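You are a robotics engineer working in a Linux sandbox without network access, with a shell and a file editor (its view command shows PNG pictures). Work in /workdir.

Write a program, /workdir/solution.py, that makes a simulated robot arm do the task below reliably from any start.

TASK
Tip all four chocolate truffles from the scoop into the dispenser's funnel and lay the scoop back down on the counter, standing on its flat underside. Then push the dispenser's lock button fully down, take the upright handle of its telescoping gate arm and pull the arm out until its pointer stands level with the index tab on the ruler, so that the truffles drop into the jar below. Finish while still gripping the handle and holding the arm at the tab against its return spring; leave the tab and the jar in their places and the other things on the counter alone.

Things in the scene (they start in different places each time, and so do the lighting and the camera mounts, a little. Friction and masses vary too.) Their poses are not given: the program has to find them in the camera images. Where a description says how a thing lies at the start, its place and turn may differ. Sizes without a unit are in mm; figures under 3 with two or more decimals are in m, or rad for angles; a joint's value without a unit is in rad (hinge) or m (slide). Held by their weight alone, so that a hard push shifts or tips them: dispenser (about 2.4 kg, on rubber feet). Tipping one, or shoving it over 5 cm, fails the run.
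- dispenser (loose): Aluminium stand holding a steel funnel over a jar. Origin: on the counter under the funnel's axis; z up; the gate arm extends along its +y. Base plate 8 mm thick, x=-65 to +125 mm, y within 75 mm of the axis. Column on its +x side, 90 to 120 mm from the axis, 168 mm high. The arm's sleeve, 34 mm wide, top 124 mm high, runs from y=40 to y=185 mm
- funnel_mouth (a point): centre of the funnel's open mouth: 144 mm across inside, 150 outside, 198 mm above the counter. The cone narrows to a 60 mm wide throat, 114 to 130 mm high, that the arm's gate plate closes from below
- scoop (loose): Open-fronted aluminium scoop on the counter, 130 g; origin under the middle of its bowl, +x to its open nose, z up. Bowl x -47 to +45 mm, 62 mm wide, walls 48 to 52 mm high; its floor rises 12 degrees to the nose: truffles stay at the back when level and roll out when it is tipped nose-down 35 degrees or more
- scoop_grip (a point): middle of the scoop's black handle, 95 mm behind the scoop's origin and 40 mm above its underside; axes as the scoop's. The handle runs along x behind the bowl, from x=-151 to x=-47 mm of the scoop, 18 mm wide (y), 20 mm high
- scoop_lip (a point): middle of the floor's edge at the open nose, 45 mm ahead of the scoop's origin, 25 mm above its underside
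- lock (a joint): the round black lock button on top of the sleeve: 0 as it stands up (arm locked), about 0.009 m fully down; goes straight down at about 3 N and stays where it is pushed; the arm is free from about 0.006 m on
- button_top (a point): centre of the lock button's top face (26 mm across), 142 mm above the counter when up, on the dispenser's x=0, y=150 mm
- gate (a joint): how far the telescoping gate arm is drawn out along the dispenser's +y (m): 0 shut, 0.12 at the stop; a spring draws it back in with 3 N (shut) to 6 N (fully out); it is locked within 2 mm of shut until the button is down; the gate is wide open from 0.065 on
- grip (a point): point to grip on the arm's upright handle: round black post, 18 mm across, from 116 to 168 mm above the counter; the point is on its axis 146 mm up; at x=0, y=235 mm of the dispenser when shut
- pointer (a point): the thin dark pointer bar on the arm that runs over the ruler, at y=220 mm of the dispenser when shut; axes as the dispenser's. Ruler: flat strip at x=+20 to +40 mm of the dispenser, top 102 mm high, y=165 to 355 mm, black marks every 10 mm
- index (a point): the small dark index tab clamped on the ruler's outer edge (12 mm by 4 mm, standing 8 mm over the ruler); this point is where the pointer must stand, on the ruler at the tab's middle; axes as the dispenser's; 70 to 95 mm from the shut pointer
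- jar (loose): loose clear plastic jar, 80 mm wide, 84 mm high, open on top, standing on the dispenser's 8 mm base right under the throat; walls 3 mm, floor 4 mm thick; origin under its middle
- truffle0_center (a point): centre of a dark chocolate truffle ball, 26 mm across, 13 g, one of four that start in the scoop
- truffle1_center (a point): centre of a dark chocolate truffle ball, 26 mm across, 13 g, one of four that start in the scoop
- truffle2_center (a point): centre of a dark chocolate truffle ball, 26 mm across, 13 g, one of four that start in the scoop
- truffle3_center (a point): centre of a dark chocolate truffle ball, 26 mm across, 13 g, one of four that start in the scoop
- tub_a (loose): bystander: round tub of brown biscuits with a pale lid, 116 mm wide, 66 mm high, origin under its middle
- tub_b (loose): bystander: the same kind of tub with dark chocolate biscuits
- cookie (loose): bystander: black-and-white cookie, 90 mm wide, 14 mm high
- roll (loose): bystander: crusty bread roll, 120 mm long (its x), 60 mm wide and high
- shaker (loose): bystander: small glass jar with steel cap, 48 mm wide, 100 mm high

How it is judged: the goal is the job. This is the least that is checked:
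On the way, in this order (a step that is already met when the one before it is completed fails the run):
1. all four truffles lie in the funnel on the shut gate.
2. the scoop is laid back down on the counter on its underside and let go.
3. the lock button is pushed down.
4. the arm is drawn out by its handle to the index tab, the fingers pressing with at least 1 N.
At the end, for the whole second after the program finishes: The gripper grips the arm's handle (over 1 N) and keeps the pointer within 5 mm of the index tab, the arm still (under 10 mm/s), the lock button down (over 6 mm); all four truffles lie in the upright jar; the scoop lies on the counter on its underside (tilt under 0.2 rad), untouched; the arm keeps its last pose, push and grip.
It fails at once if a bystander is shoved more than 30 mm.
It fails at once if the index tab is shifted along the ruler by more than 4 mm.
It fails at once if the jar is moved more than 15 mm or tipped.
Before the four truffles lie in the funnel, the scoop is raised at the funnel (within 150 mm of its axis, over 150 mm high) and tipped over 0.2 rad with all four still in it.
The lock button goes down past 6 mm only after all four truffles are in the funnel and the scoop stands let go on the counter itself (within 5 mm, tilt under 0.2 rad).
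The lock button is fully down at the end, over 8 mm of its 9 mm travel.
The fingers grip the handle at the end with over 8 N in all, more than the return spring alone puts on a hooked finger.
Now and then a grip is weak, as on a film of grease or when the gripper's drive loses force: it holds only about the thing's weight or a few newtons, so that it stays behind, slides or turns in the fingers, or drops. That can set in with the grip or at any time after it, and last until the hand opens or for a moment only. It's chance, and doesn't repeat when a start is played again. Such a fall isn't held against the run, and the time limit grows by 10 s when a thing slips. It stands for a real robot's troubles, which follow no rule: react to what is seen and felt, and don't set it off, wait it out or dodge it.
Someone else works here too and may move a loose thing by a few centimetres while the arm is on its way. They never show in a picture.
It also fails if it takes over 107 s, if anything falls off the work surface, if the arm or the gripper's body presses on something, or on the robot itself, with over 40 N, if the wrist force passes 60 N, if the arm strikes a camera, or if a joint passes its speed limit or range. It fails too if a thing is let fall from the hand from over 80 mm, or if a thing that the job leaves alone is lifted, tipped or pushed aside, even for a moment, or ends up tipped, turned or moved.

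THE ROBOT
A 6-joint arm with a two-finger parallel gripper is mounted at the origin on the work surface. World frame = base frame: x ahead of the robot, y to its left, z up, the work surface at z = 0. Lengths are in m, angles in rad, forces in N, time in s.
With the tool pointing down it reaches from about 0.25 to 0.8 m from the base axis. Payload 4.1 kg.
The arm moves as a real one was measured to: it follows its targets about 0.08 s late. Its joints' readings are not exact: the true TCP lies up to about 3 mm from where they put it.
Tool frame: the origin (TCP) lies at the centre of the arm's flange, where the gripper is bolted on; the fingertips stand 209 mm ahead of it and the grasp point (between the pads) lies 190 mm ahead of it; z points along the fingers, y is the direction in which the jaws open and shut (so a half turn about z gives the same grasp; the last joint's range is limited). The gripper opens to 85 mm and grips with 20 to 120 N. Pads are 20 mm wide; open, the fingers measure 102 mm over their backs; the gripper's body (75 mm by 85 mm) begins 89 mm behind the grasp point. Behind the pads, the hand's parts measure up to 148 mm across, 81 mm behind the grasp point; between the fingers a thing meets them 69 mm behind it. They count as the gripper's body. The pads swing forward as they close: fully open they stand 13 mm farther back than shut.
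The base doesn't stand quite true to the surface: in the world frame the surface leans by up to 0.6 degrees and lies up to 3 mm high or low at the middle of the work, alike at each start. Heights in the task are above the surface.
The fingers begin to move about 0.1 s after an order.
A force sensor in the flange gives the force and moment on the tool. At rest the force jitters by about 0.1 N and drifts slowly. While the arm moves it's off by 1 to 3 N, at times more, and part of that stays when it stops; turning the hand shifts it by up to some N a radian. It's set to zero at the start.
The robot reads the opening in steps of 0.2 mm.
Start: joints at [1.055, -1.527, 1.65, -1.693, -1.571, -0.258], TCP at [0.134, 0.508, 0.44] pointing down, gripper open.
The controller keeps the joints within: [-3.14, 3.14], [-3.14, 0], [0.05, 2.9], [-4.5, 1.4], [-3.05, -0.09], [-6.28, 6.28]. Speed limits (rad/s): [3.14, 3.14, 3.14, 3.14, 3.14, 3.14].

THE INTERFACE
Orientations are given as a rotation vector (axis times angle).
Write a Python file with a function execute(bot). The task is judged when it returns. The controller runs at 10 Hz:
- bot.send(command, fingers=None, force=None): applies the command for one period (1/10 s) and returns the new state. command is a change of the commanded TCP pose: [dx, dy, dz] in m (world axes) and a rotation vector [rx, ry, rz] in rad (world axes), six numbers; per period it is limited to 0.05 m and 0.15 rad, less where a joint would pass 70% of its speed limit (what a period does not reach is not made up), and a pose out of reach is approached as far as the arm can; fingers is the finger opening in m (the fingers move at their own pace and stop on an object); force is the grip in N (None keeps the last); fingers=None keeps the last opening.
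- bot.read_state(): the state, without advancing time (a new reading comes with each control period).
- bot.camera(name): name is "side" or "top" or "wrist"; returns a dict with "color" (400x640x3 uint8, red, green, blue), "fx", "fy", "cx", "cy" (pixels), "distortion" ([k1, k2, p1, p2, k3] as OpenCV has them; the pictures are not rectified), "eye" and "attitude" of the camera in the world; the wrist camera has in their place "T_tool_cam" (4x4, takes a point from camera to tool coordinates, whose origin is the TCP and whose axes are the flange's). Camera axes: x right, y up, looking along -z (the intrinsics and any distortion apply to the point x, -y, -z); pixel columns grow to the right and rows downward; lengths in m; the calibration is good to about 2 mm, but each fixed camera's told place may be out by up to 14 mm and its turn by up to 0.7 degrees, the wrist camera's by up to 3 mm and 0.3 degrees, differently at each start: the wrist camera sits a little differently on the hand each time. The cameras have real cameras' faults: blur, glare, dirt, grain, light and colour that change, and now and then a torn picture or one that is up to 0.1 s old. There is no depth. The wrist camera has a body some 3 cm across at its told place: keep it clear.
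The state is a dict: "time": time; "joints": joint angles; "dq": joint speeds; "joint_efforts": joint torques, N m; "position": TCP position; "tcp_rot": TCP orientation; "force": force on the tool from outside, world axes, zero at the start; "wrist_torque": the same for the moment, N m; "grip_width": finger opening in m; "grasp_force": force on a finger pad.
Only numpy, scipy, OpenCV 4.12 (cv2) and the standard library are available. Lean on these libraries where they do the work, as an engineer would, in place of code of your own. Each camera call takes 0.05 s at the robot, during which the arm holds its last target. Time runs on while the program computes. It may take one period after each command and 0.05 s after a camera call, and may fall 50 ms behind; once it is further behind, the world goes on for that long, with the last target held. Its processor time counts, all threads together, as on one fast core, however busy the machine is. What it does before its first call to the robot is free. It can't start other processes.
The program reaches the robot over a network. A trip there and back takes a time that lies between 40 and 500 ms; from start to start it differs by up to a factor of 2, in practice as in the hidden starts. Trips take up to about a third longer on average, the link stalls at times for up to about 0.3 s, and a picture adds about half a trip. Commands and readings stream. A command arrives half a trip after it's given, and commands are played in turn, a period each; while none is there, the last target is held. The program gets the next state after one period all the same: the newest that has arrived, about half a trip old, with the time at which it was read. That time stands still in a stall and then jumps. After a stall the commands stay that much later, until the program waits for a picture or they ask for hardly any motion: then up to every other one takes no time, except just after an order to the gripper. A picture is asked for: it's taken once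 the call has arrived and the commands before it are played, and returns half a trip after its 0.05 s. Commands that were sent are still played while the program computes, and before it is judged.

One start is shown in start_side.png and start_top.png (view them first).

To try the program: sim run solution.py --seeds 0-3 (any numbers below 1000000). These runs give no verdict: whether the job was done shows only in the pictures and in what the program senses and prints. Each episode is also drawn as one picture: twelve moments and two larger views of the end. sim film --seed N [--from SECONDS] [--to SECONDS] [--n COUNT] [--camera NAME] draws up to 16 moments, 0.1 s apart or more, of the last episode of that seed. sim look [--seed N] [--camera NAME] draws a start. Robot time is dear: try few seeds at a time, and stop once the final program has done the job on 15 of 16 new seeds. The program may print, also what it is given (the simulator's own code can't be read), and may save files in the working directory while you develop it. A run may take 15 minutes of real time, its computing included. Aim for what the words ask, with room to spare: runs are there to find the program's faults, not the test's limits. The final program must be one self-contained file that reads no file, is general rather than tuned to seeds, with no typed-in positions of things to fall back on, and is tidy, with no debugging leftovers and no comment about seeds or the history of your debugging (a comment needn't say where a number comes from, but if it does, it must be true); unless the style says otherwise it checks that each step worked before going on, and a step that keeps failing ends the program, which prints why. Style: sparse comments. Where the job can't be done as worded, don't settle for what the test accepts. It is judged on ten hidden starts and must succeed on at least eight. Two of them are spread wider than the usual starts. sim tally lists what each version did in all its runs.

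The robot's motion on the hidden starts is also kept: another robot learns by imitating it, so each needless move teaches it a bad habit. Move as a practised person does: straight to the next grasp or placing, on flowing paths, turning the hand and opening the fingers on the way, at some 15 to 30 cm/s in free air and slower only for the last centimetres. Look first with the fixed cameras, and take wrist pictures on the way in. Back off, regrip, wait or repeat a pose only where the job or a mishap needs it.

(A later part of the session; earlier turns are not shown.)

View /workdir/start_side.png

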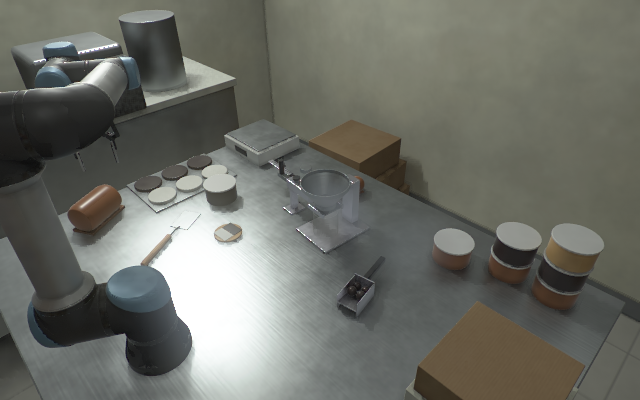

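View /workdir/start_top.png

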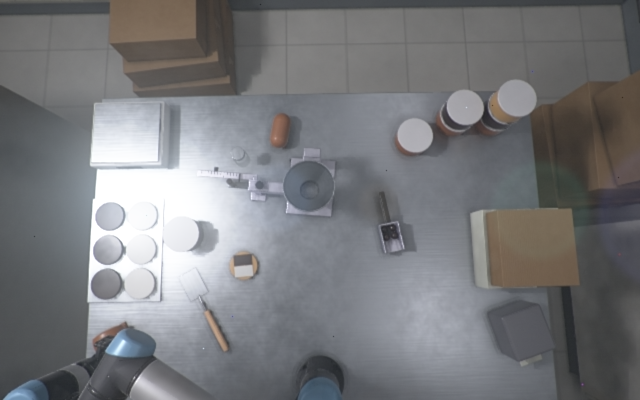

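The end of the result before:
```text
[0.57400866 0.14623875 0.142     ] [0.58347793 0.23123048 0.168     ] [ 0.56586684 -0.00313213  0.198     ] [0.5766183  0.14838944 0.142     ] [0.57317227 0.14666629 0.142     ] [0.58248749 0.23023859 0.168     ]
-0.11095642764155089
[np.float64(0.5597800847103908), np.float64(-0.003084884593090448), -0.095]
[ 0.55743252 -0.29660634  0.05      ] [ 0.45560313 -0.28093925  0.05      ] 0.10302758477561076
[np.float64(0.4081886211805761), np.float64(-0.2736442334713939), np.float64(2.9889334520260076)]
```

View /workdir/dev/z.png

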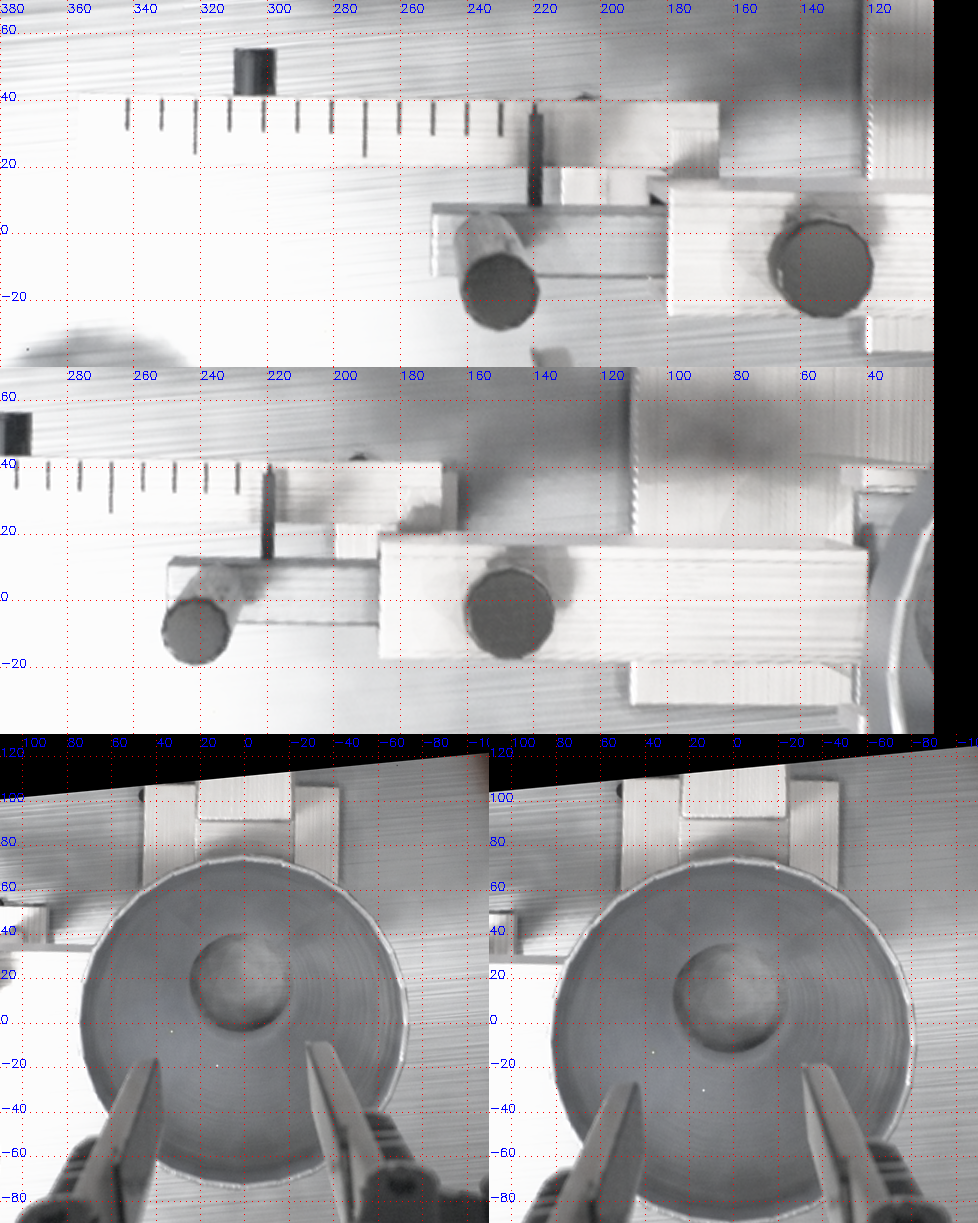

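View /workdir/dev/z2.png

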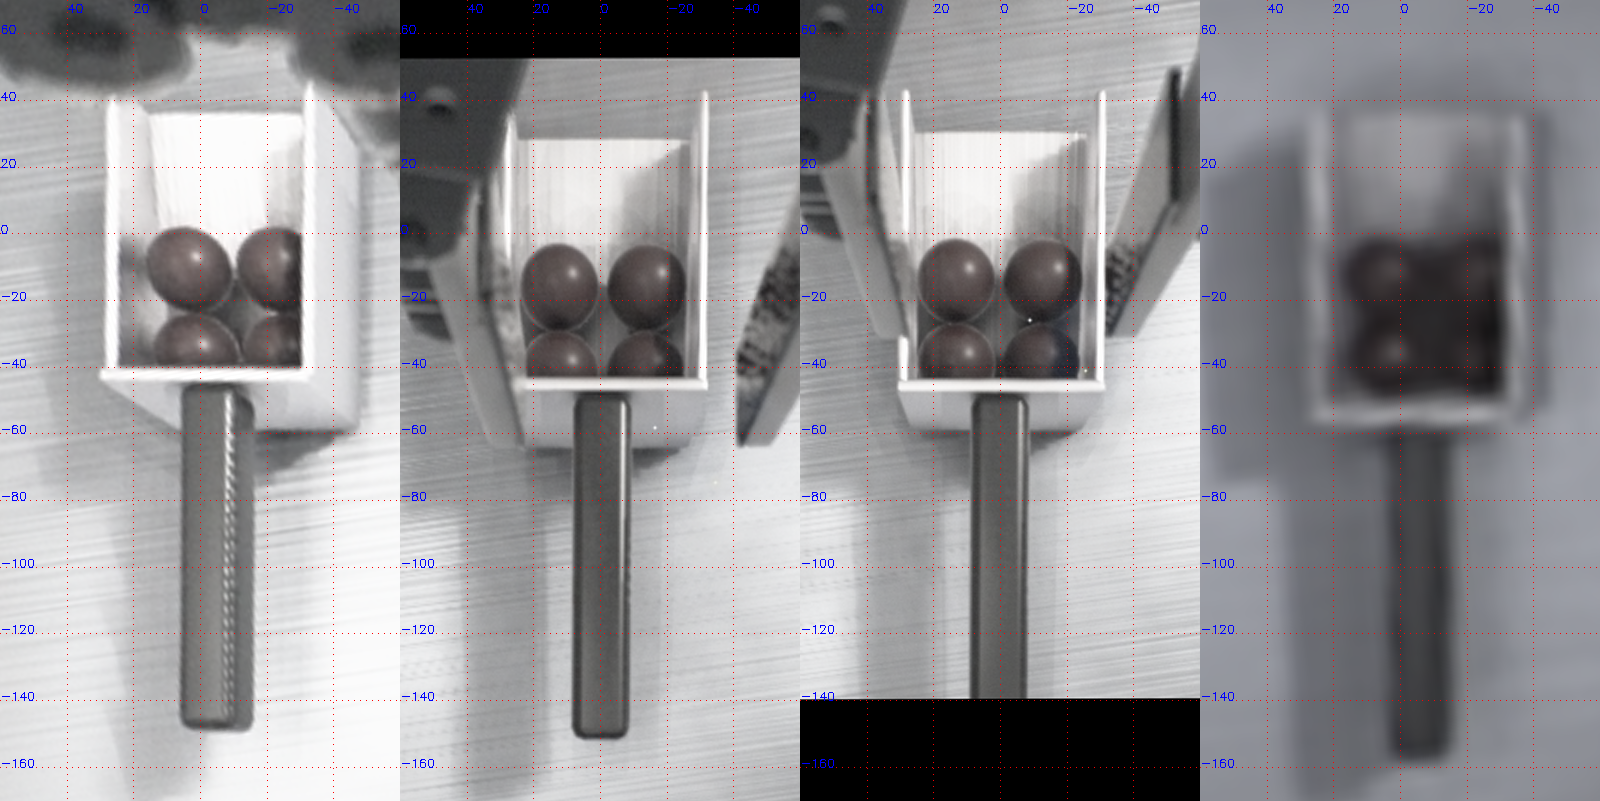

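```bash
cd /workdir; (for s in $(seq 24 119); do p=$(sim look --seed $s --camera top | awk '{print $2}'); mv $p looks/top_$s.png; done) ; cat > dev/per.py <<'E'
import cv2
import numpy as np
from scipy.spatial.transform import Rotation as Rot

cv2.setNumThreads(1)

RIM_Z, RIM_R = 0.198, 0.075
BUTTON_Y, BUTTON_Z = 0.150, 0.142
POST_Y, POST_TOP = 0.235, 0.168
HANDLE_TOP = 0.050


def wrap(angle):
    return (angle + np.pi) % (2 * np.pi) - np.pi


def spin(yaw):
    c, s = np.cos(yaw), np.sin(yaw)
    return np.array([[c, -s, 0], [s, c, 0], [0, 0, 1]])


def place(pose, points):
    """World position of points given in the frame of a thing at pose (x, y, z, yaw)."""
    return np.asarray(points, float) @ spin(pose[3]).T + pose[:3]


def local(pose, points):
    return (np.asarray(points, float) - pose[:3]) @ spin(pose[3])


# Edge models hold rows of (point, horizontal normal towards the brighter side, depth of the face below it).

def line(a, b, z, normal, count, depth=0.0):
    xy = np.linspace(a, b, count)
    return np.c_[xy, np.tile([z, *normal, 0, depth], (count, 1))]


def ring(y, radius, z, count):
    angle = np.linspace(0, 2 * np.pi, count, endpoint=False)
    normal = np.c_[np.cos(angle), np.sin(angle), np.zeros(count)]
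    return np.c_[normal * radius + [0, y, z], normal, np.zeros(count)]


RIM = ring(0, 0.072, RIM_Z, 60)
GATE_ARM = np.vstack(
    [ring(BUTTON_Y, 0.013, BUTTON_Z, 24), ring(POST_Y, 0.009, POST_TOP, 16)]
    + [line((s * 0.017, 0.10), (s * 0.017, 0.18), 0.124, (-s, 0), 6) for s in (-1, 1)]
    + [line((0.03 + s * 0.01, 0.17), (0.03 + s * 0.01, 0.35), 0.102, (-s, 0), 10) for s in (-1, 1)]
    + [line((0.016, 0.22 + s * 0.002), (0.034, 0.22 + s * 0.002), 0.108, (0, s), 4) for s in (-1, 1)])
DISPENSER = np.vstack([RIM, GATE_ARM])
SCOOP = np.vstack(
    [line((-0.145, s * 0.009), (-0.055, s * 0.009), HANDLE_TOP, (0, s), 16, 0.018) for s in (-1, 1)]
    + [line((-0.151, -0.006), (-0.151, 0.006), HANDLE_TOP, (-1, 0), 8, 0.018),
       line((-0.047, -0.006), (-0.047, 0.006), HANDLE_TOP, (1, 0), 6),
       line((-0.044, -0.024), (-0.044, 0.024), 0.052, (-1, 0), 8)]
    + [line((-0.040, s * 0.0285), (0.035, s * 0.0285), 0.050, (0, s), 8) for s in (-1, 1)]
    + [line((-0.040, s * 0.031), (0.035, s * 0.031), 0.050, (0, -s), 6) for s in (-1, 1)])


class View:
    """An undistorted picture with its camera pose; pixels that show the hand are NaN in `tone`."""

    def __init__(self, shot, state):
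        K = np.array([[shot["fx"], 0, shot["cx"]], [0, shot["fy"], shot["cy"]], [0, 0, 1]])
        self.color, self.focal = shot["color"], shot["fx"]
        if np.any(shot["distortion"]):
            self.color = cv2.undistort(self.color, K, np.array(shot["distortion"], float))
        self.hidden = np.zeros(self.color.shape[:2], np.uint8)
        if "T_tool_cam" in shot:
            tool, mount = Rot.from_rotvec(state["tcp_rot"]).as_matrix(), np.array(shot["T_tool_cam"])
            self.eye, turn = state["position"] + tool @ mount[:3, 3], tool @ mount[:3, :3]
            finger = np.array([(-8, 210), (26, 210), (56, 275), (66, 305), (130, 305), (290, 400), (-20, 400)])
            for side in (-1, 1):
                outline = (finger + [1300 * state["grip_width"], 0]) * [side, 1] + [294, 0]
                cv2.fillPoly(self.hidden, [outline.astype(np.int32)], 1)
        else:
            self.eye, turn = np.array(shot["eye"]), Rot.from_rotvec(shot["attitude"]).as_matrix()
        self.matrix = K @ (turn * [1, -1, -1]).T
        self.log = np.log(cv2.cvtColor(self.color, cv2.COLOR_RGB2GRAY).astype(np.float32) + 25)

    def project(self, points):
        h = (points - self.eye) @ self.matrix.T
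        return (h[..., :2] / h[..., 2:]).astype(np.float32)

    def pixel_size(self, point):
        return (self.matrix[2] @ (point - self.eye)) / self.focal

    def tone(self, blur):
        """Log brightness, blurred by so many pixels, NaN where the hand is in the way."""
        image = cv2.GaussianBlur(self.log, (0, 0), max(blur, 0.6))
        image[self.hidden > 0] = np.nan
        return image

    def sample(self, image, points):
        return cv2.remap(image, self.project(points), None, cv2.INTER_LINEAR, borderValue=np.nan)

    def plane(self, image, pose, half, step):
        """The image laid onto the level plane through pose (columns along its x), and the grid's map to the world."""
        grid = spin(pose[3]) * step
        grid[:, 2] = place(pose, [-half[0], -half[1], 0])
        warp = self.matrix @ (grid - np.outer(self.eye, [0, 0, 1]))
        size = tuple(int(2 * h / step) + 1 for h in half)
        flags = cv2.INTER_LINEAR | cv2.WARP_INVERSE_MAP
        return cv2.warpPerspective(image, warp, size, flags=flags, borderValue=np.nan), grid


def edge_profiles(view, image, model, pose, offsets):
    """Brightness steps along each model edge's normal, at the offsets' midpoints."""
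    points, normals = place(pose, model[:, :3]), model[:, 3:6] @ spin(pose[3]).T
    points[:, 2] -= model[:, 6] * (np.sum(normals * (view.eye - points), axis=1) > 0)
    tones = view.sample(image, points[:, None] + offsets[:, None] * normals[:, None])
    return np.diff(tones, axis=1), points, normals


def support(view, image, model, pose, width):
    """How well the visible edges agree with the picture, from about 0 to 1."""
    steps = edge_profiles(view, image, model, pose, np.array([-width, width]))[0]
    return np.nansum(np.tanh(steps / 0.15)) / max(np.isfinite(steps).sum(), 0.5 * len(model))


def fit_edges(view, model, pose):
    """Refine a pose by robust least squares on the edges next to the model's; also returns its support."""
    pose, height = np.array(pose, float), pose[2]
    pixel = view.pixel_size(place(pose, model[:, :3].mean(axis=0)))
    image = view.tone(0.8)
    for reach in (0.009, 0.006, 0.004, 0.0025, 0.0025):
        reach = max(reach, 1.5 * pixel)
        offsets = np.linspace(-reach, reach, 2 * int(1.5 * reach / pixel + 1))
        steps, points, normals = edge_profiles(view, image, model, pose, offsets)
        middles = (offsets[1:] + offsets[:-1]) / 2
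        seen = np.isfinite(steps).all(axis=1)
        steps = np.nan_to_num(steps) * np.exp(-0.7 * (middles / reach) ** 2)
        peak = steps.max(axis=1, keepdims=True)
        crest = np.maximum(steps - 0.6 * peak, 0) * (abs(middles - middles[steps.argmax(axis=1), None]) < 2 * pixel)
        gap = crest @ middles / (crest.sum(axis=1) + 1e-9)
        strength = seen * np.tanh(np.maximum(peak[:, 0], 0) / 0.04)
        arm, ray = points - pose[:3], points - view.eye
        J = np.c_[normals[:, :2], -np.sum(normals * ray, axis=1) / ray[:, 2], np.cross(arm, normals)[:, 2]]
        prior, change = np.diag([1e-3, 1e-3, 0.3, 1e-5]), np.zeros(4)
        for scale in (reach, reach / 2, reach / 3):
            weighted = J.T * strength / (1 + ((gap - J @ change) / scale) ** 2) ** 2
            change = np.linalg.solve(weighted @ J + prior, weighted @ gap + prior @ [0, 0, height - pose[2], 0])
        pose += change
    return pose, support(view, image, model, pose, max(0.0012, 0.6 * pixel))


def peaks(score, count, spacing):
    score = np.nan_to_num(score, nan=-1.0)
    for _ in range(count):
        _, value, _, at = cv2.minMaxLoc(score)
        yield value, at
        cv2.circle(score, at, spacing, -1.0, -1)


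def ring_score(flat, radius):
    """For each pixel, how nearly it is the centre of a darker disc of that radius in pixels."""
    gx, gy = (np.nan_to_num(cv2.Sobel(flat, -1, dx, 1 - dx, scale=1 / 8)) for dx in (1, 0))
    size = cv2.magnitude(gx, gy) + 0.03
    x, y = np.meshgrid(*[np.arange(-int(radius) - 2, int(radius) + 3, dtype=np.float32)] * 2)
    r = np.hypot(x, y) + 1e-6
    band = np.exp(-((r - radius) / 0.9) ** 2)
    band /= band.sum()
    return cv2.filter2D(gx / size, -1, band * x / r) + cv2.filter2D(gy / size, -1, band * y / r)


def find_dispenser(view, near, half, turn):
    """Best dispenser pose within +-half (x, y) and +-turn of the pose `near`, and its support."""
    step, mouth = 0.0025, np.array([near[0], near[1], near[2] + RIM_Z, 0])
    image = view.tone(0.5 * step / view.pixel_size(mouth[:3]))
    flat, grid = view.plane(image, mouth, np.add(half, RIM_R), step)
    found = []
    for _, at in peaks(ring_score(flat, 0.0725 / step), 2, 12):
        x, y, _ = grid @ [*at, 1]
        poses = [np.array([x, y, near[2], near[3] + a]) for a in np.arange(-turn, turn + 0.01, 0.03)]
        found.append(fit_edges(view, DISPENSER, max(poses, key=lambda p: support(view, image, GATE_ARM, p, 0.003))))
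    return max(found, key=lambda f: f[1])


def find_scoop(view, near, half, turn):
    """Best scoop pose within +-half and +-turn of `near`, and its support; the search is for its dark handle."""
    step, middle = 0.003, place(near, [-0.099, 0, HANDLE_TOP])
    image = view.tone(0.5 * step / view.pixel_size(middle))
    bars = []
    for yaw in near[3] + np.arange(-min(turn, np.pi / 2), min(turn, np.pi / 2) + 0.01, np.pi / 24):
        flat, grid = view.plane(image, np.r_[middle, yaw], (half + 0.06, half + 0.06), step)
        strip = cv2.blur(np.nan_to_num(flat), (11, 3))
        strip[cv2.dilate(np.isnan(flat).astype(np.uint8), np.ones((3, 11))) > 0] = np.nan
        dark = np.nan_to_num(np.minimum(np.roll(strip, 5, 0), np.roll(strip, -5, 0)) - strip)
        thirds = [np.roll(dark, k, 1) for k in (-11, 0, 11)]
        bars += [(v, grid @ [*at, 1], yaw) for v, at in peaks(np.minimum.reduce(thirds) + sum(thirds) / 6, 2, 10)]
    bars.sort(key=lambda bar: -bar[0])
    found, tried = [], []
    for _, point, yaw in bars:
        if len(tried) < 3 and all(np.linalg.norm(point - p) > 0.012 for p in tried):
            tried.append(point)
            for heading in (yaw, yaw + np.pi) if turn > np.pi / 2 else (yaw,):
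                origin = place(np.r_[point, heading], [0.099, 0, -HANDLE_TOP])
                found.append(fit_edges(view, SCOOP, np.r_[origin, heading]))
    return max(found, key=lambda f: f[1])
E
cat > dev/t_top.py <<'E'
import sys,time;sys.path.insert(0,'dev')
from per import *
def draw(v,im,model,pose,col,k=1):
    for p in v.project(place(pose,model[:,:3])): cv2.circle(im,(int(p[0]*k+k/2),int(p[1]*k+k/2)),1,col,-1)
if __name__=='__main__':
  cal={'fx': 391.58, 'fy': 391.13, 'cx': 319.92, 'cy': 198.51, 'distortion': [-0.0539, 0.0591, -0.0008, 0.0007, -0.0192], 'eye': [0.4,0,1.28], 'attitude': [0.128, -0.128, -1.567]}
  out=[];R=[]
  for s in range(120):
    t=time.process_time()
    v=View(dict(cal,color=cv2.imread(f'looks/top_{s}.png')[...,::-1].copy()),None)
    d,sd=find_dispenser(v,np.array([.5,0,0,0]),(.3,.55),np.pi);t1=time.process_time()
    c,sc=find_scoop(v,np.array([.4,0,0,np.pi]),.5,np.pi);t2=time.process_time()
    g=local(d,place(c,[-.07,0,0]))
    R.append(np.r_[d,sd,c,sc,np.hypot(*g[:2]),t1-t,t2-t1])
    im=cv2.resize(v.color[...,::-1],None,fx=2,fy=2);draw(v,im,DISPENSER,d,(0,0,255),2);draw(v,im,SCOOP,c,(0,255,0),2)
    im=im[220:620,360:900].copy();cv2.putText(im,f'{s} {sd:.2f} {sc:.2f}',(5,20),0,.7,(255,0,0),2);out.append(im)
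  R=np.array(R);np.set_printoptions(precision=3,suppress=True,linewidth=200)
  print(np.percentile(R,[0,3,10,50,90,97,100],axis=0));print(np.argsort(R[:,10])[:6],np.sort(R[:,10])[:6])
  o=list(np.argsort(R[:,4])[:6])+list(np.argsort(R[:,9])[:6])
  cv2.imwrite('dev/z.png',np.vstack([np.hstack([out[k] for k in o[i*3:i*3+3]]) for i in range(4)]))
E
python3 dev/t_top.py
```

View /workdir/dev/z.png

```text
[[ 0.439 -0.185 -0.008 -0.115  0.445  0.026 -0.606 -0.001  1.793  0.131  0.131  0.057  0.07 ]
 [ 0.45  -0.163 -0.007 -0.094  0.526  0.094 -0.577 -0.001  2.703  0.179  0.148  0.059  0.071]
 [ 0.48  -0.125 -0.007 -0.075  0.571  0.25  -0.563 -0.001  2.902  0.211  0.171  0.059  0.075]
 [ 0.568 -0.032  0.     0.086  0.656  0.491 -0.232 -0.     3.502  0.387  0.355  0.061  0.096]
 [ 0.661  0.044  0.006  0.253  0.743  0.796  0.53   0.     6.662  0.589  0.676  0.063  0.106]
 [ 0.679  0.06   0.008  0.299  0.782  0.962  0.64   0.     6.811  0.661  0.758  0.064  0.109]
 [ 0.692  0.093  0.009  0.321  0.804  1.022  0.705  0.     7.331  0.693  0.849  0.07   0.111]]
[90 12 35 47 72 48] [0.131 0.139 0.14  0.147 0.149 0.153]
```

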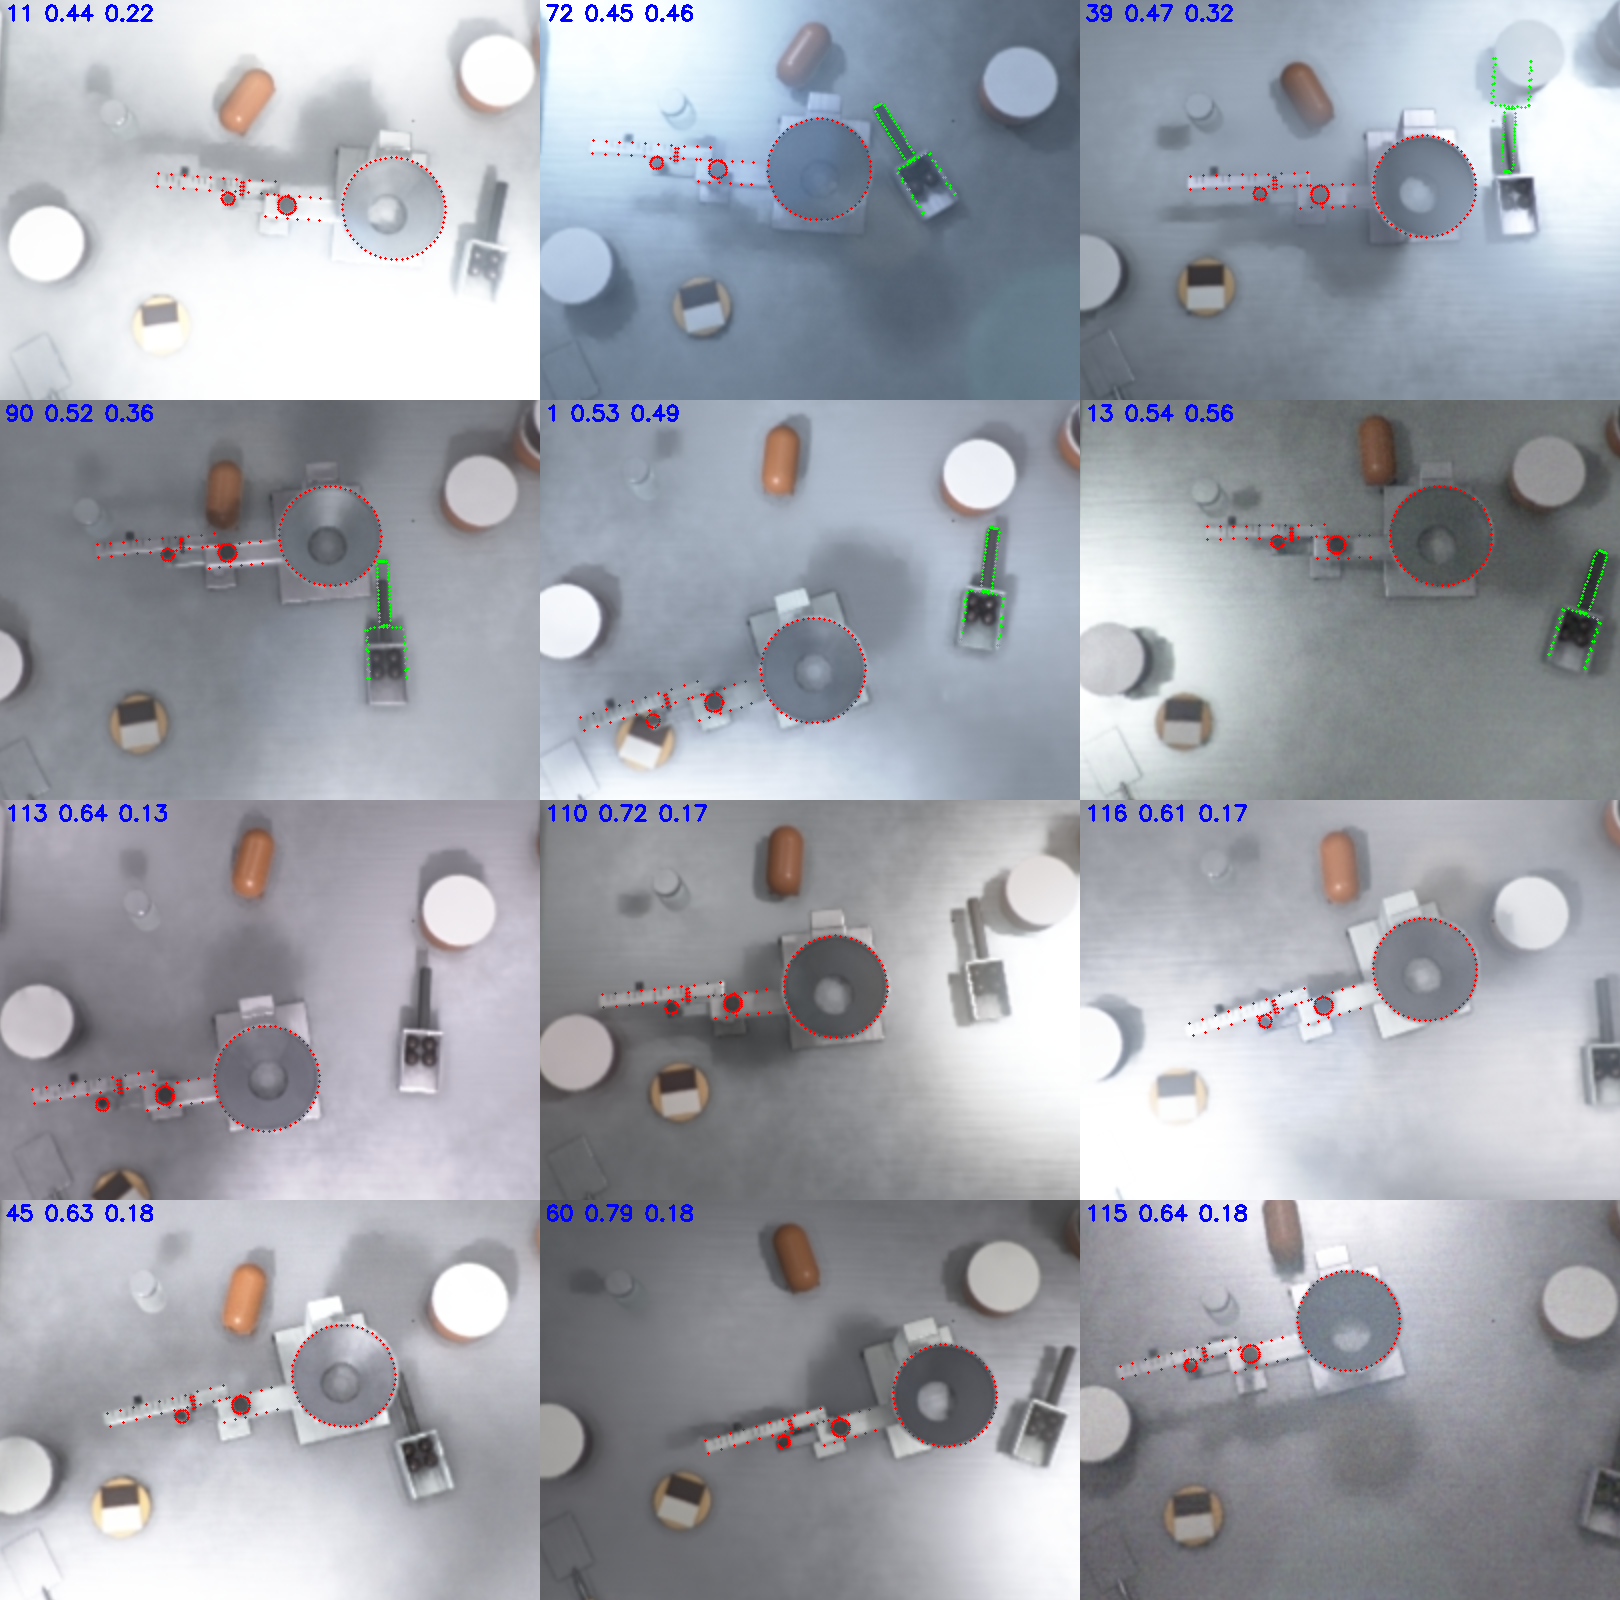

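```bash
cd /workdir; python3 - <<'E'
s=open('dev/per.py').read()
s=s[:s.index('def find_scoop')]+'''def find_scoop(view, near, half, turn):
    """Best scoop pose within +-half (x, y) and +-turn of the pose `near`, and its support."""
    step, margin, pivot = 0.003, 36, np.array([-0.05, 0, HANDLE_TOP])
    middle = place(near, pivot)
    image = view.tone(0.6 * step / view.pixel_size(middle))
    flat, grid = view.plane(image, np.r_[middle, 0], np.add(half, margin * step), step)
    gx, gy = edge_directions(flat)
    rows, cols = np.array(flat.shape) - 2 * margin
    best, heading = np.full((rows, cols), -np.inf, np.float32), np.zeros((rows, cols))
    for yaw in near[3] + np.arange(-turn, turn + 0.01, 0.08):
        c, s = float(np.cos(yaw)), float(np.sin(yaw))
        along, across, score = c * gx + s * gy, c * gy - s * gx, np.zeros_like(best)
        cells = np.rint((SCOOP[::2, :3] - pivot) @ spin(yaw).T / step).astype(int) + margin
        for (u, v, _), (nx, ny) in zip(cells, SCOOP[::2, 3:5]):
            (cv2.add if nx + ny > 0 else cv2.subtract)(score, (along if nx else across)[v:v + rows, u:u + cols], score)
        heading[score > best] = yaw
        best = np.maximum(best, score)
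    found = []
    for _, (u, v) in peaks(best, 3, 4):
        origin = place(np.r_[grid @ [u + margin, v + margin, 1], heading[v, u]], -pivot)
        found.append(fit_edges(view, SCOOP, np.r_[origin, heading[v, u]]))
    return max(found, key=lambda f: f[1])
'''
s=s.replace('''def ring_score(flat, radius):
    """For each pixel, how nearly it is the centre of a darker disc of that radius in pixels."""
    gx, gy = (np.nan_to_num(cv2.Sobel(flat, -1, dx, 1 - dx, scale=1 / 8)) for dx in (1, 0))
    size = cv2.magnitude(gx, gy) + 0.03
''','''def edge_directions(flat):
    gx, gy = (np.nan_to_num(cv2.Sobel(flat, -1, dx, 1 - dx, scale=1 / 8)) for dx in (1, 0))
    size = cv2.magnitude(gx, gy) + 0.03
    return gx / size, gy / size


def ring_score(flat, radius):
    """For each pixel, how nearly it is the centre of a darker disc of that radius in pixels."""
    gx, gy = edge_directions(flat)
''').replace('gx / size, -1','gx, -1').replace('gy / size, -1','gy, -1')
s=s.replace('''    def pixel_size''','''    def hide(self, points):
        cv2.fillConvexPoly(self.hidden, cv2.convexHull(self.project(points)).astype(np.int32), 1)

    def pixel_size''')
s=s.replace('''       line((-0.044, -0.024), (-0.044, 0.024), 0.052, (-1, 0), 8)]
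    + [line((-0.040, s * 0.0285), (0.035, s * 0.0285), 0.050, (0, s), 8) for s in (-1, 1)]
    + [line((-0.040, s * 0.031), (0.035, s * 0.031), 0.050, (0, -s), 6) for s in (-1, 1)])''','''       line((-0.044, -0.024), (-0.044, 0.024), 0.052, (-1, 0), 12),
       line((0.045, -0.022), (0.045, 0.022), 0.025, (-1, 0), 6)]
    + [line((-0.040, s * 0.028), (0.025, s * 0.028), 0.050, (0, s), 12) for s in (-1, 1)]
    + [line((-0.040, s * 0.0315), (0.040, s * 0.0315), 0.050, (0, -s), 8) for s in (-1, 1)])''')
open('dev/per.py','w').write(s)
s=open('dev/t_top.py').read()
s=s.replace("    c,sc=find_scoop(v,np.array([.4,0,0,np.pi]),.5,np.pi)","    v.hide(place(d,ring(0,.078,RIM_Z,24)[:,:3]))\n    c,sc=find_scoop(v,np.array([.45,0,0,np.pi]),(.3,.55),np.pi)")
s=s.replace("o=list(np.argsort(R[:,4])[:6])+list(np.argsort(R[:,9])[:6])","o=list(np.argsort(R[:,10])[:4])+list(np.argsort(R[:,9])[:8]);np.save('dev/R.npy',R)").replace("360:900","440:980")
open('dev/t_top.py','w').write(s)
E
python3 dev/t_top.py
```

View /workdir/dev/z.png

```text
[[ 0.439 -0.185 -0.008 -0.115  0.445  0.327 -0.416 -0.003  2.469  0.308  0.126  0.055  0.065]
 [ 0.45  -0.163 -0.007 -0.094  0.526  0.394 -0.383 -0.002  2.66   0.43   0.136  0.056  0.066]
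 [ 0.48  -0.125 -0.007 -0.075  0.571  0.415 -0.347 -0.002  2.751  0.477  0.159  0.056  0.067]
 [ 0.568 -0.032  0.     0.086  0.656  0.49  -0.257 -0.     3.145  0.57   0.225  0.059  0.073]
 [ 0.661  0.044  0.006  0.253  0.743  0.559 -0.177  0.001  3.538  0.643  0.346  0.062  0.084]
 [ 0.679  0.06   0.008  0.299  0.782  0.591 -0.166  0.001  3.675  0.68   0.408  0.062  0.087]
 [ 0.692  0.093  0.009  0.321  0.804  0.612 -0.142  0.001  3.963  0.692  0.463  0.17   0.091]]
[29 27 67 45 12 35] [0.126 0.128 0.129 0.131 0.139 0.141]
```

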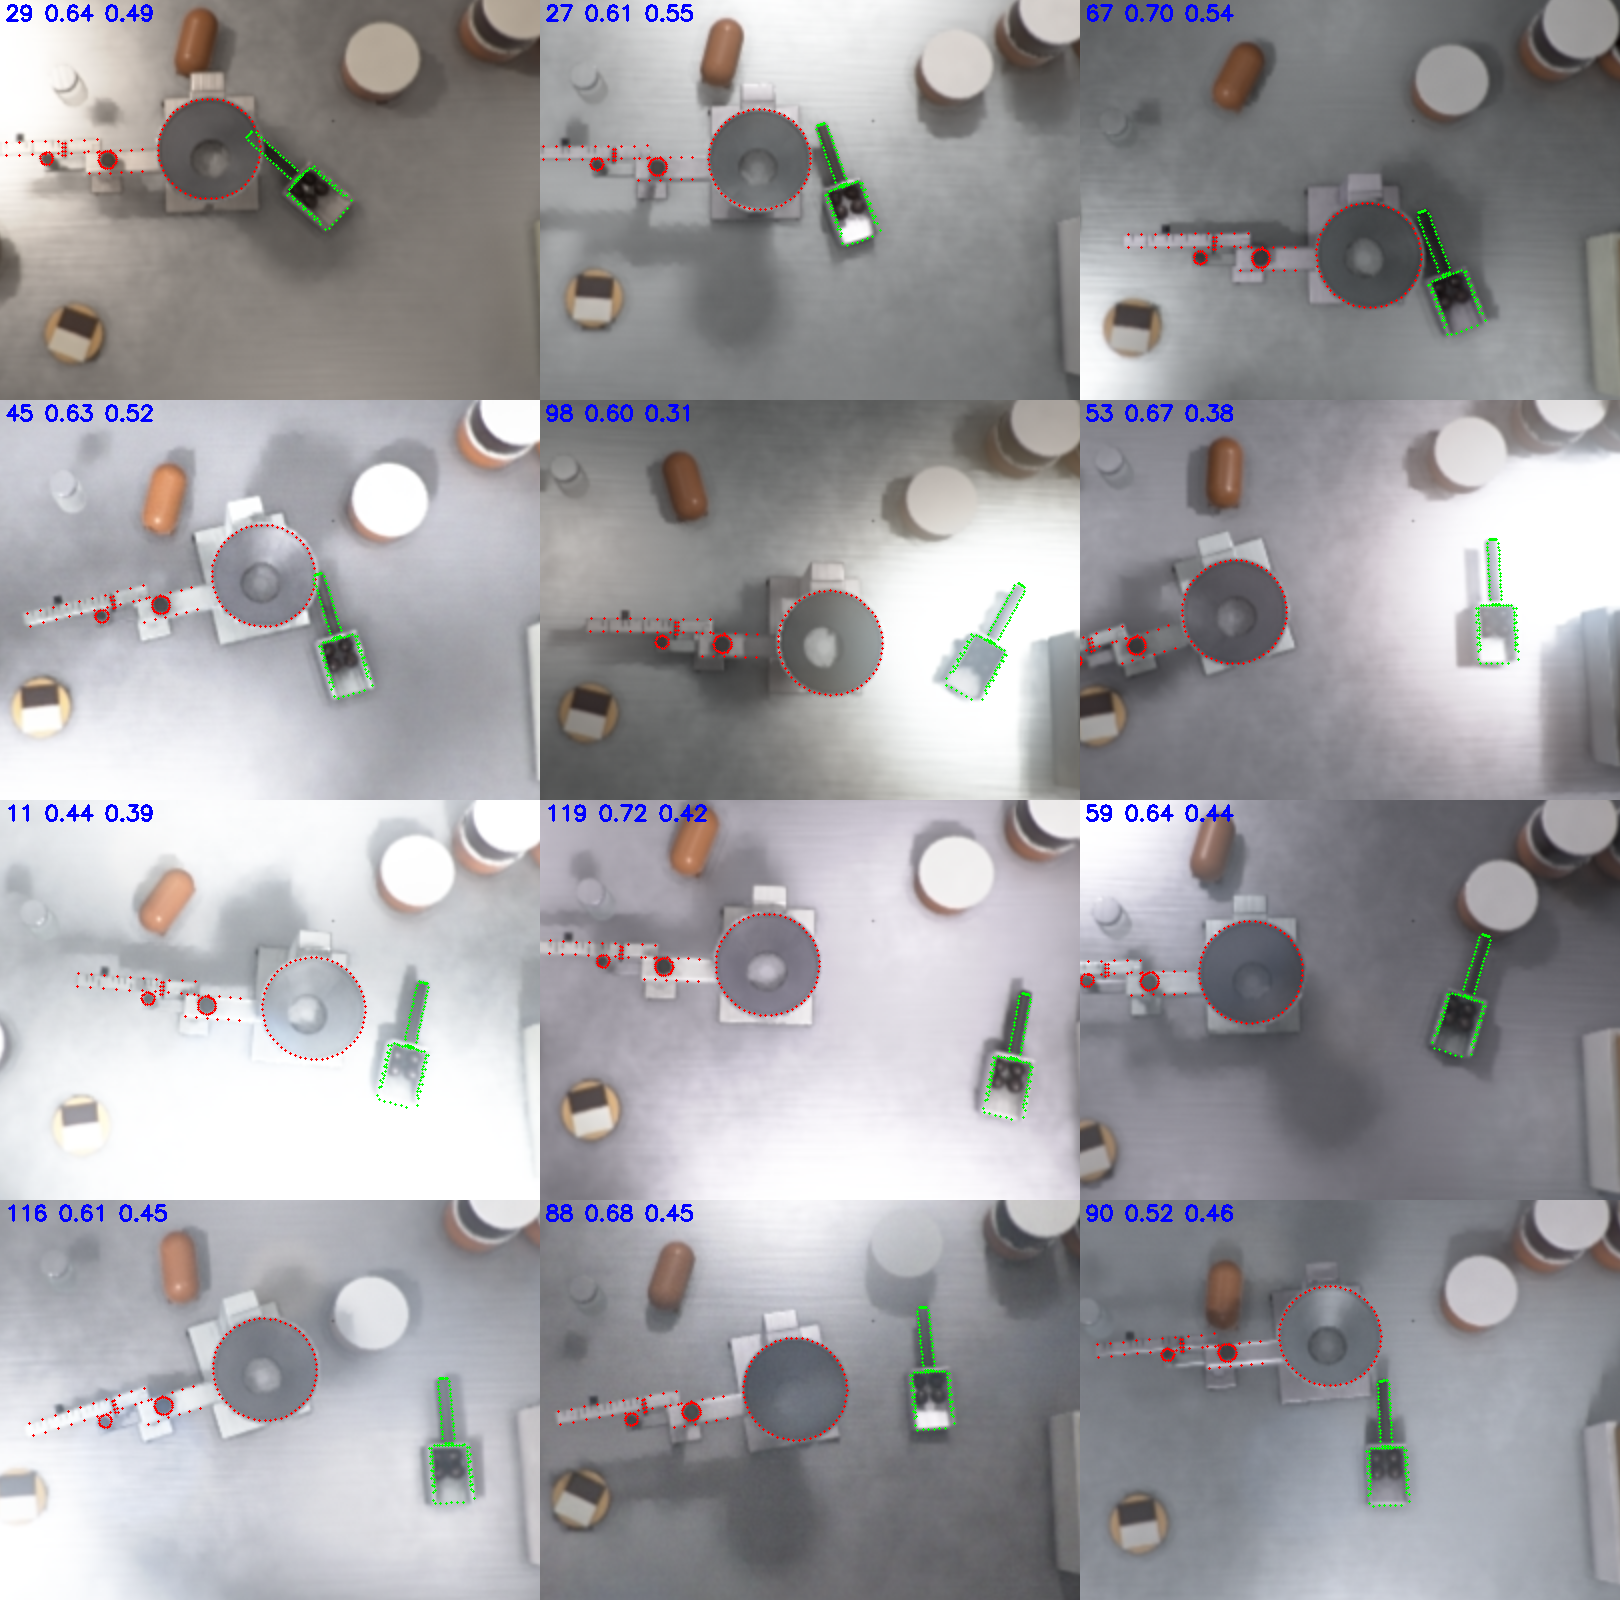

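```bash
cd /workdir; cat > dev/flow.py <<'E'


# A hand pose is (x, y, z, yaw, pitch) of the grasp point; the wrist camera sits on the yaw side.

GRASP_AHEAD, TIP_AHEAD = 0.190, 0.019
PERIOD, ACCEL = 0.1, 0.7
FAST, SLOW = 0.28, 0.08


class Failure(Exception):
    pass


def attitude(hand):
    return Rot.from_euler("ZYX", [hand[3], hand[4], np.pi])


def flange(hand):
    yaw, pitch = hand[..., 3], hand[..., 4]
    back = np.stack([np.cos(yaw) * np.sin(pitch), np.sin(yaw) * np.sin(pitch), np.cos(pitch)], axis=-1)
    return hand[..., :3] + GRASP_AHEAD * back


def raised(hand, height):
    return hand + [0, 0, height, 0, 0]


def trajectory(corners, speeds):
    """Hand poses, one per period, along the corners with rounded bends, from rest to rest."""
    def length(a, b):
        moves = [b[..., :3] - a[..., :3], flange(b) - flange(a), 0.24 * (b[..., 3:] - a[..., 3:])]
        return np.max([np.linalg.norm(m, axis=-1) for m in moves], axis=0) + 1e-9

    legs = length(corners[:-1], corners[1:])
    cuts = np.r_[0, np.minimum(0.08, np.minimum(legs[:-1], legs[1:]) / 2), 0]
    path, limit, u = [corners[:1]], [[0.0]], np.linspace(0, 1, 21)[1:, None]
    for i, (a, b) in enumerate(zip(corners, corners[1:])):
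        start, end = a + (b - a) * cuts[i] / legs[i], b + (a - b) * cuts[i + 1] / legs[i]
        path.append(start + (end - start) * u)
        limit.append(np.full(20, speeds[i]))
        if i + 1 < len(legs):
            onward = b + (corners[i + 2] - b) * cuts[i + 1] / legs[i + 1]
            path.append((1 - u) ** 2 * end + 2 * u * (1 - u) * b + u ** 2 * onward)
            bend = np.linalg.norm((end + onward - 2 * b)[:3]) + 1e-9
            limit.append(np.minimum(np.linspace(*speeds[i:i + 2], 20), cuts[i + 1] * np.sqrt(1.5 * ACCEL / bend)))
    path, speed = np.vstack(path), np.concatenate(limit)
    steps, speed[-1] = length(path[:-1], path[1:]), 0
    for i in range(len(steps)):
        speed[i + 1] = min(speed[i + 1], np.sqrt(speed[i] ** 2 + 2 * ACCEL * steps[i]))
    for i in reversed(range(len(steps))):
        speed[i] = min(speed[i], np.sqrt(speed[i + 1] ** 2 + 2 * ACCEL * steps[i]))
    times = np.r_[0, np.cumsum(2 * steps / (speed[:-1] + speed[1:]))]
    ticks = np.linspace(0, times[-1], int(times[-1] / PERIOD) + 2)[1:]
    return np.stack([np.interp(ticks, times, column) for column in path.T], axis=1)


class Arm:
    def __init__(self, bot):
        self.bot, self.state = bot, bot.read_state()
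        self.tcp, self.turn = np.array(self.state["position"]), Rot.from_rotvec(self.state["tcp_rot"])
        yaw, pitch, _ = self.turn.as_euler("ZYX")
        self.hand = np.r_[self.tcp + self.turn.apply([0, 0, GRASP_AHEAD]), yaw, pitch]

    def step(self, hand, fingers=None, force=None):
        tcp, turn = flange(hand), attitude(hand)
        self.state = self.bot.send(np.r_[tcp - self.tcp, (turn * self.turn.inv()).as_rotvec()], fingers, force)
        self.hand, self.tcp, self.turn = np.array(hand), tcp, turn

    def glide(self, *legs, fingers=None, stop=None):
        """Flow through (pose, speed) legs; returns False if `stop` cut the move short."""
        corners = np.array([self.hand] + [pose for pose, _ in legs])
        for hand in trajectory(corners, [speed for _, speed in legs]):
            self.step(hand, fingers)
            fingers = None
            if stop and stop():
                return False
        return True

    def hold(self, periods):
        for _ in range(periods):
            self.step(self.hand)

    def look(self, camera="wrist"):
        shot = self.bot.camera(camera)
        self.state = self.bot.read_state()
        return View(shot, self.state)

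    def close(self, force):
        """Shut the fingers until they stop; returns the opening."""
        self.step(self.hand, 0.0, force)
        for _ in range(15):
            self.hold(1)
            if self.state["grasp_force"] > 0.4 * force or self.state["grip_width"] < 0.005:
                break
        return self.state["grip_width"]


def box_points(x, y, behind):
    return np.array([(a, b, -c) for a in np.linspace(-x, x, 3) for b in np.linspace(-y, y, 5) for c in behind])


# Outline of the half-open hand about the grasp point, in tool axes: fingers, links, body, camera.
HAND = np.vstack([box_points(0.012, 0.034, (-0.019, 0.02)), box_points(0.016, 0.056, (0.05,)),
                  box_points(0.016, 0.070, (0.07, 0.09)), box_points(0.0375, 0.0425, np.arange(0.089, 0.22, 0.012)),
                  box_points(0.017, 0.017, (0.152, 0.17, 0.19)) + [0.072, 0.009, 0]])


def clearance(hand, dispenser):
    """Distance from the hand to the dispenser's funnel and column."""
    p = local(dispenser, attitude(hand).apply(HAND) + hand[:3])
    radius, z = np.hypot(p[:, 0], p[:, 1]), p[:, 2]
    slant = np.clip(((radius - 0.040) * 0.035 + (z - 0.130) * 0.068) / (0.035 ** 2 + 0.068 ** 2), 0, 1)
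    out = radius - 0.040 - 0.035 * slant
    cone = np.hypot(np.maximum(out, 0), z - 0.130 - 0.068 * slant) * np.where((out < 0) & (z < RIM_Z), 0, 1)
    column = np.linalg.norm(np.maximum(abs(p - [0.09, 0, 0.084]) - [0.03, 0.026, 0.084], 0), axis=1)
    return min(cone.min(), column.min())


def kept_clear(hand, dispenser, margin):
    """The hand pose, shifted away from the funnel as far as the margin asks."""
    hand, away = np.array(hand), hand[:2] - dispenser[:2]
    while clearance(hand, dispenser) < margin:
        hand[:2] += 0.004 * away / np.linalg.norm(away)
    return hand


SCOOP_GRIP = np.array([-0.072, 0, 0.043])
SCOOP_LIP = np.array([0.045, 0, 0.025])
OPEN = 0.046


class Job:
    def __init__(self, bot):
        self.arm = Arm(bot)

    def survey(self):
        view = self.arm.look("top")
        self.dispenser, a = find_dispenser(view, np.array([0.5, 0, 0, 0]), (0.3, 0.55), np.pi)
        view.hide(place(self.dispenser, ring(0, 0.078, RIM_Z, 24)[:, :3]))
        self.scoop, b = find_scoop(view, np.array([0.45, 0, 0, np.pi]), (0.3, 0.55), np.pi)
        self.dispenser[2] = self.scoop[2] = 0
        print('top', self.dispenser.round(4), a, self.scoop.round(4), b)

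    def scoop_grasp(self):
        point, yaw = place(self.scoop, SCOOP_GRIP), wrap(self.scoop[3] - np.pi)
        options = [np.r_[point, yaw, lean] for lean in (0, -0.1, 0.1, -0.2, 0.2, -0.3, 0.3, -0.4, 0.4)]
        return max(options, key=lambda hand: min(clearance(hand, self.dispenser), 0.022))

    def way_up(self, grasp):
        return [kept_clear(raised(grasp, h), self.dispenser, m) for h, m in ((0.04, 0.012), (0.075, 0.02), (0.11, 0.025))]

    def run(self):
        arm = self.arm
        self.survey()
        grasp = self.scoop_grasp()
        toward = (grasp[:2] - self.dispenser[:2]) / np.linalg.norm(grasp[:2] - self.dispenser[:2])
        yaw = grasp[3] / 2
        over = np.r_[self.dispenser[:2] + 0.08 * toward - 0.02 * spin(yaw)[:2, 0], 0.29, yaw, 0]
        arm.glide((over, FAST), fingers=OPEN)
        arm.hold(1)
        view = arm.look()
        pose, a = find_dispenser(view, self.dispenser, (0.06, 0.06), 0)
        print('funnel', pose.round(4), a, arm.state['time'])
        shift = pose[:3] - self.dispenser[:3]
        self.dispenser[:3] += shift
        self.scoop[:3] += shift
        hover = self.way_up(self.scoop_grasp())[-1]
        arm.glide((np.r_[hover[:2], 0.25, hover[3:]], FAST), (hover, FAST))
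        arm.hold(1)
        view = arm.look()
        view.hide(place(self.dispenser, ring(0, 0.078, RIM_Z, 24)[:, :3]))
        self.scoop, b = find_scoop(view, self.scoop, (0.06, 0.06), 0.4)
        grasp = self.scoop_grasp()
        print('scoop', self.scoop.round(4), b, grasp.round(3), clearance(grasp, self.dispenser), arm.state['time'])
        low, mid, high = self.way_up(grasp)
        arm.glide((mid, FAST), (low, 0.2), (raised(grasp, 0.02), 0.15), (grasp, SLOW))
        print('w', arm.close(60), arm.state['time'])
        arm.look()
        arm.glide((raised(grasp, 0.02), SLOW))
        arm.hold(1)
        arm.look()
        bearing = np.arctan2(*(self.dispenser[:2] - grasp[:2])[::-1])
        heading = self.scoop[3] + wrap(bearing - self.scoop[3]) / 2
        yaw = wrap(heading - np.pi)

        def pouring(tilt, back, height):
            lip = self.dispenser[:3] + spin(heading) @ [-back, 0, RIM_Z + height]
            return np.r_[lip + Rot.from_euler("ZY", [heading, tilt]).apply(SCOOP_GRIP - SCOOP_LIP), yaw, grasp[4] - tilt]

        level = pouring(0, 0.04, 0.045)
        top = np.r_[high[:2], level[2] + 0.01, (high[3] + yaw) / 2, high[4]]
        arm.glide((low, 0.2), (mid, FAST), (high, FAST), (top, FAST), (level, FAST), (pouring(0.3, 0.018, 0.022), 0.2),
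                  (pouring(0.55, 0.012, 0.008), 0.16), (pouring(0.82, 0.008, 0.0), 0.16))
        arm.hold(3)
        arm.look()
        print('poured', arm.state['time'])
        arm.glide((pouring(0.45, 0.02, 0.025), FAST), (level, FAST), (top, FAST), (high, FAST), (mid, FAST), (low, FAST),
                  (raised(grasp, 0.015), 0.15), (grasp, 0.05))
        arm.hold(1)
        arm.step(grasp, OPEN)
        arm.look("top")
        arm.hold(2)
        print('down', arm.state['time'])
        yaw = self.dispenser[3]
        over = np.r_[place(self.dispenser, [-0.005, 0.10, 0.27]), yaw, 0]
        arm.glide((raised(grasp, 0.02), 0.15), (low, FAST), (mid, FAST), (high, FAST), (np.r_[high[:2], 0.27, high[3:]], FAST), (over, FAST))
        arm.step(over, 0.0, 40)
        view = arm.look()
        self.dispenser, a = find_dispenser(view, self.dispenser, (0.05, 0.05), 0.2)
        print('disp', self.dispenser.round(4), a, arm.state['time'])
        yaw = self.dispenser[3]
        touch = np.r_[place(self.dispenser, [0, BUTTON_Y, BUTTON_Z + TIP_AHEAD]), yaw, 0]
        arm.glide((raised(touch, 0.06), FAST), (raised(touch, 0.008), 0.15))
        arm.hold(2)
        f0 = arm.state["force"][2]
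        arm.glide((raised(touch, -0.016), 0.008), stop=lambda: arm.state["force"][2] - f0 > 8)
        arm.hold(3)
        print('pressed', arm.hand[2] - touch[2], arm.state['force'][2] - f0, arm.state['time'])
        grip = np.r_[place(self.dispenser, [0, POST_Y + 0.001, 0.148]), yaw, 0]
        arm.glide((raised(touch, 0.045), 0.2), (raised(grip, 0.058), FAST), (raised(grip, 0.05), FAST), fingers=0.04)
        arm.hold(1)
        arm.look()
        arm.glide((grip, 0.12))
        print('w', arm.close(40), arm.state['time'])
        arm.look()
        arm.glide((grip + np.r_[spin(yaw) @ [0, 0.082, 0], 0, 0], 0.1))
        arm.hold(2)
        arm.look()
        arm.hold(3)
        arm.look('top')
        arm.look('side')


def execute(bot):
    try:
        Job(bot).run()
    except Failure as reason:
        print("Stopped:", reason)
E
cat > dev/wrap.py <<'E'


_execute = execute
class _Rec:
    def __init__(s, bot): s.b=bot; s.log=[]; s.pics=[]
    def read_state(s): return s.b.read_state()
    def send(s, c, fingers=None, force=None):
        st=s.b.send(c,fingers=fingers,force=force); s.log.append((np.array(c),fingers,force,st)); return st
    def camera(s,n):
        c=s.b.camera(n); s.pics.append((n,c,s.b.read_state())); return c
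def execute(bot):
    import pickle,time,traceback,os
    r=_Rec(bot)
    try: _execute(r)
    except Exception: print(traceback.format_exc())
    name='/workdir/data/run_%d_%d.pkl'%(time.time()*10%1e6,abs(r.pics[0][1]['eye'][0])*1e6%1000)
    pickle.dump((r.log,r.pics),open(name,'wb'));print('LOG',name)
E
cat > dev/sheet.py <<'E'
import sys,pickle,cv2,numpy as np
log,pics=pickle.load(open(sys.argv[1],'rb'))
w=[]
for i,(n,c,s) in enumerate(pics):
    im=c['color'][...,::-1].copy();cv2.putText(im,'%d t=%.1f'%(i,s['time']),(5,20),0,.7,(0,0,255),2);w.append(im)
if len(sys.argv)>2: w=[w[k] for k in eval(sys.argv[2])]
while len(w)%3: w.append(w[0]*0)
cv2.imwrite('dev/z.png',np.vstack([np.hstack(w[i:i+3]) for i in range(0,len(w),3)]))
E
cat dev/per.py dev/flow.py dev/wrap.py > dev/try.py; sim run dev/try.py --seeds 0
```

```text
seed 0: ran (29.22 s, 0.12 s of it while the program computed)
  peaks (forces smoothed over 0.04 s; joint_speed as a share of its limit): {'wrist_N': 16.57, 'joint_speed': 0.35}
  printed:
    top [ 5.719e-01  2.000e-04  0.000e+00 -1.003e-01] 0.5482249668666295 [ 0.4153 -0.271   0.      2.9906] 0.5777752582843487
    funnel [ 0.5623 -0.0027  0.0019 -0.1083] 0.734539 3.5833
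    scoop [ 4.0900e-01 -2.7230e-01  1.3000e-03  2.9761e+00] 0.9662608096474096 [ 0.48  -0.284  0.044 -0.166  0.   ] 0.16091437831887054 5.5833
    w 0.014272 7.0833
    poured 11.7167
    down 15.3167
    disp [ 0.5595 -0.0015  0.0013 -0.1079] 0.7746156056722006 18.3333
    pressed -0.013317647058823573 15.770013011119692 22.7333
    w 0.01561 25.45
    LOG /workdir/data/run_142932_716.pkl
seed 0 drawn, picture: /workdir/pics/film_6_0.png
1 run
```

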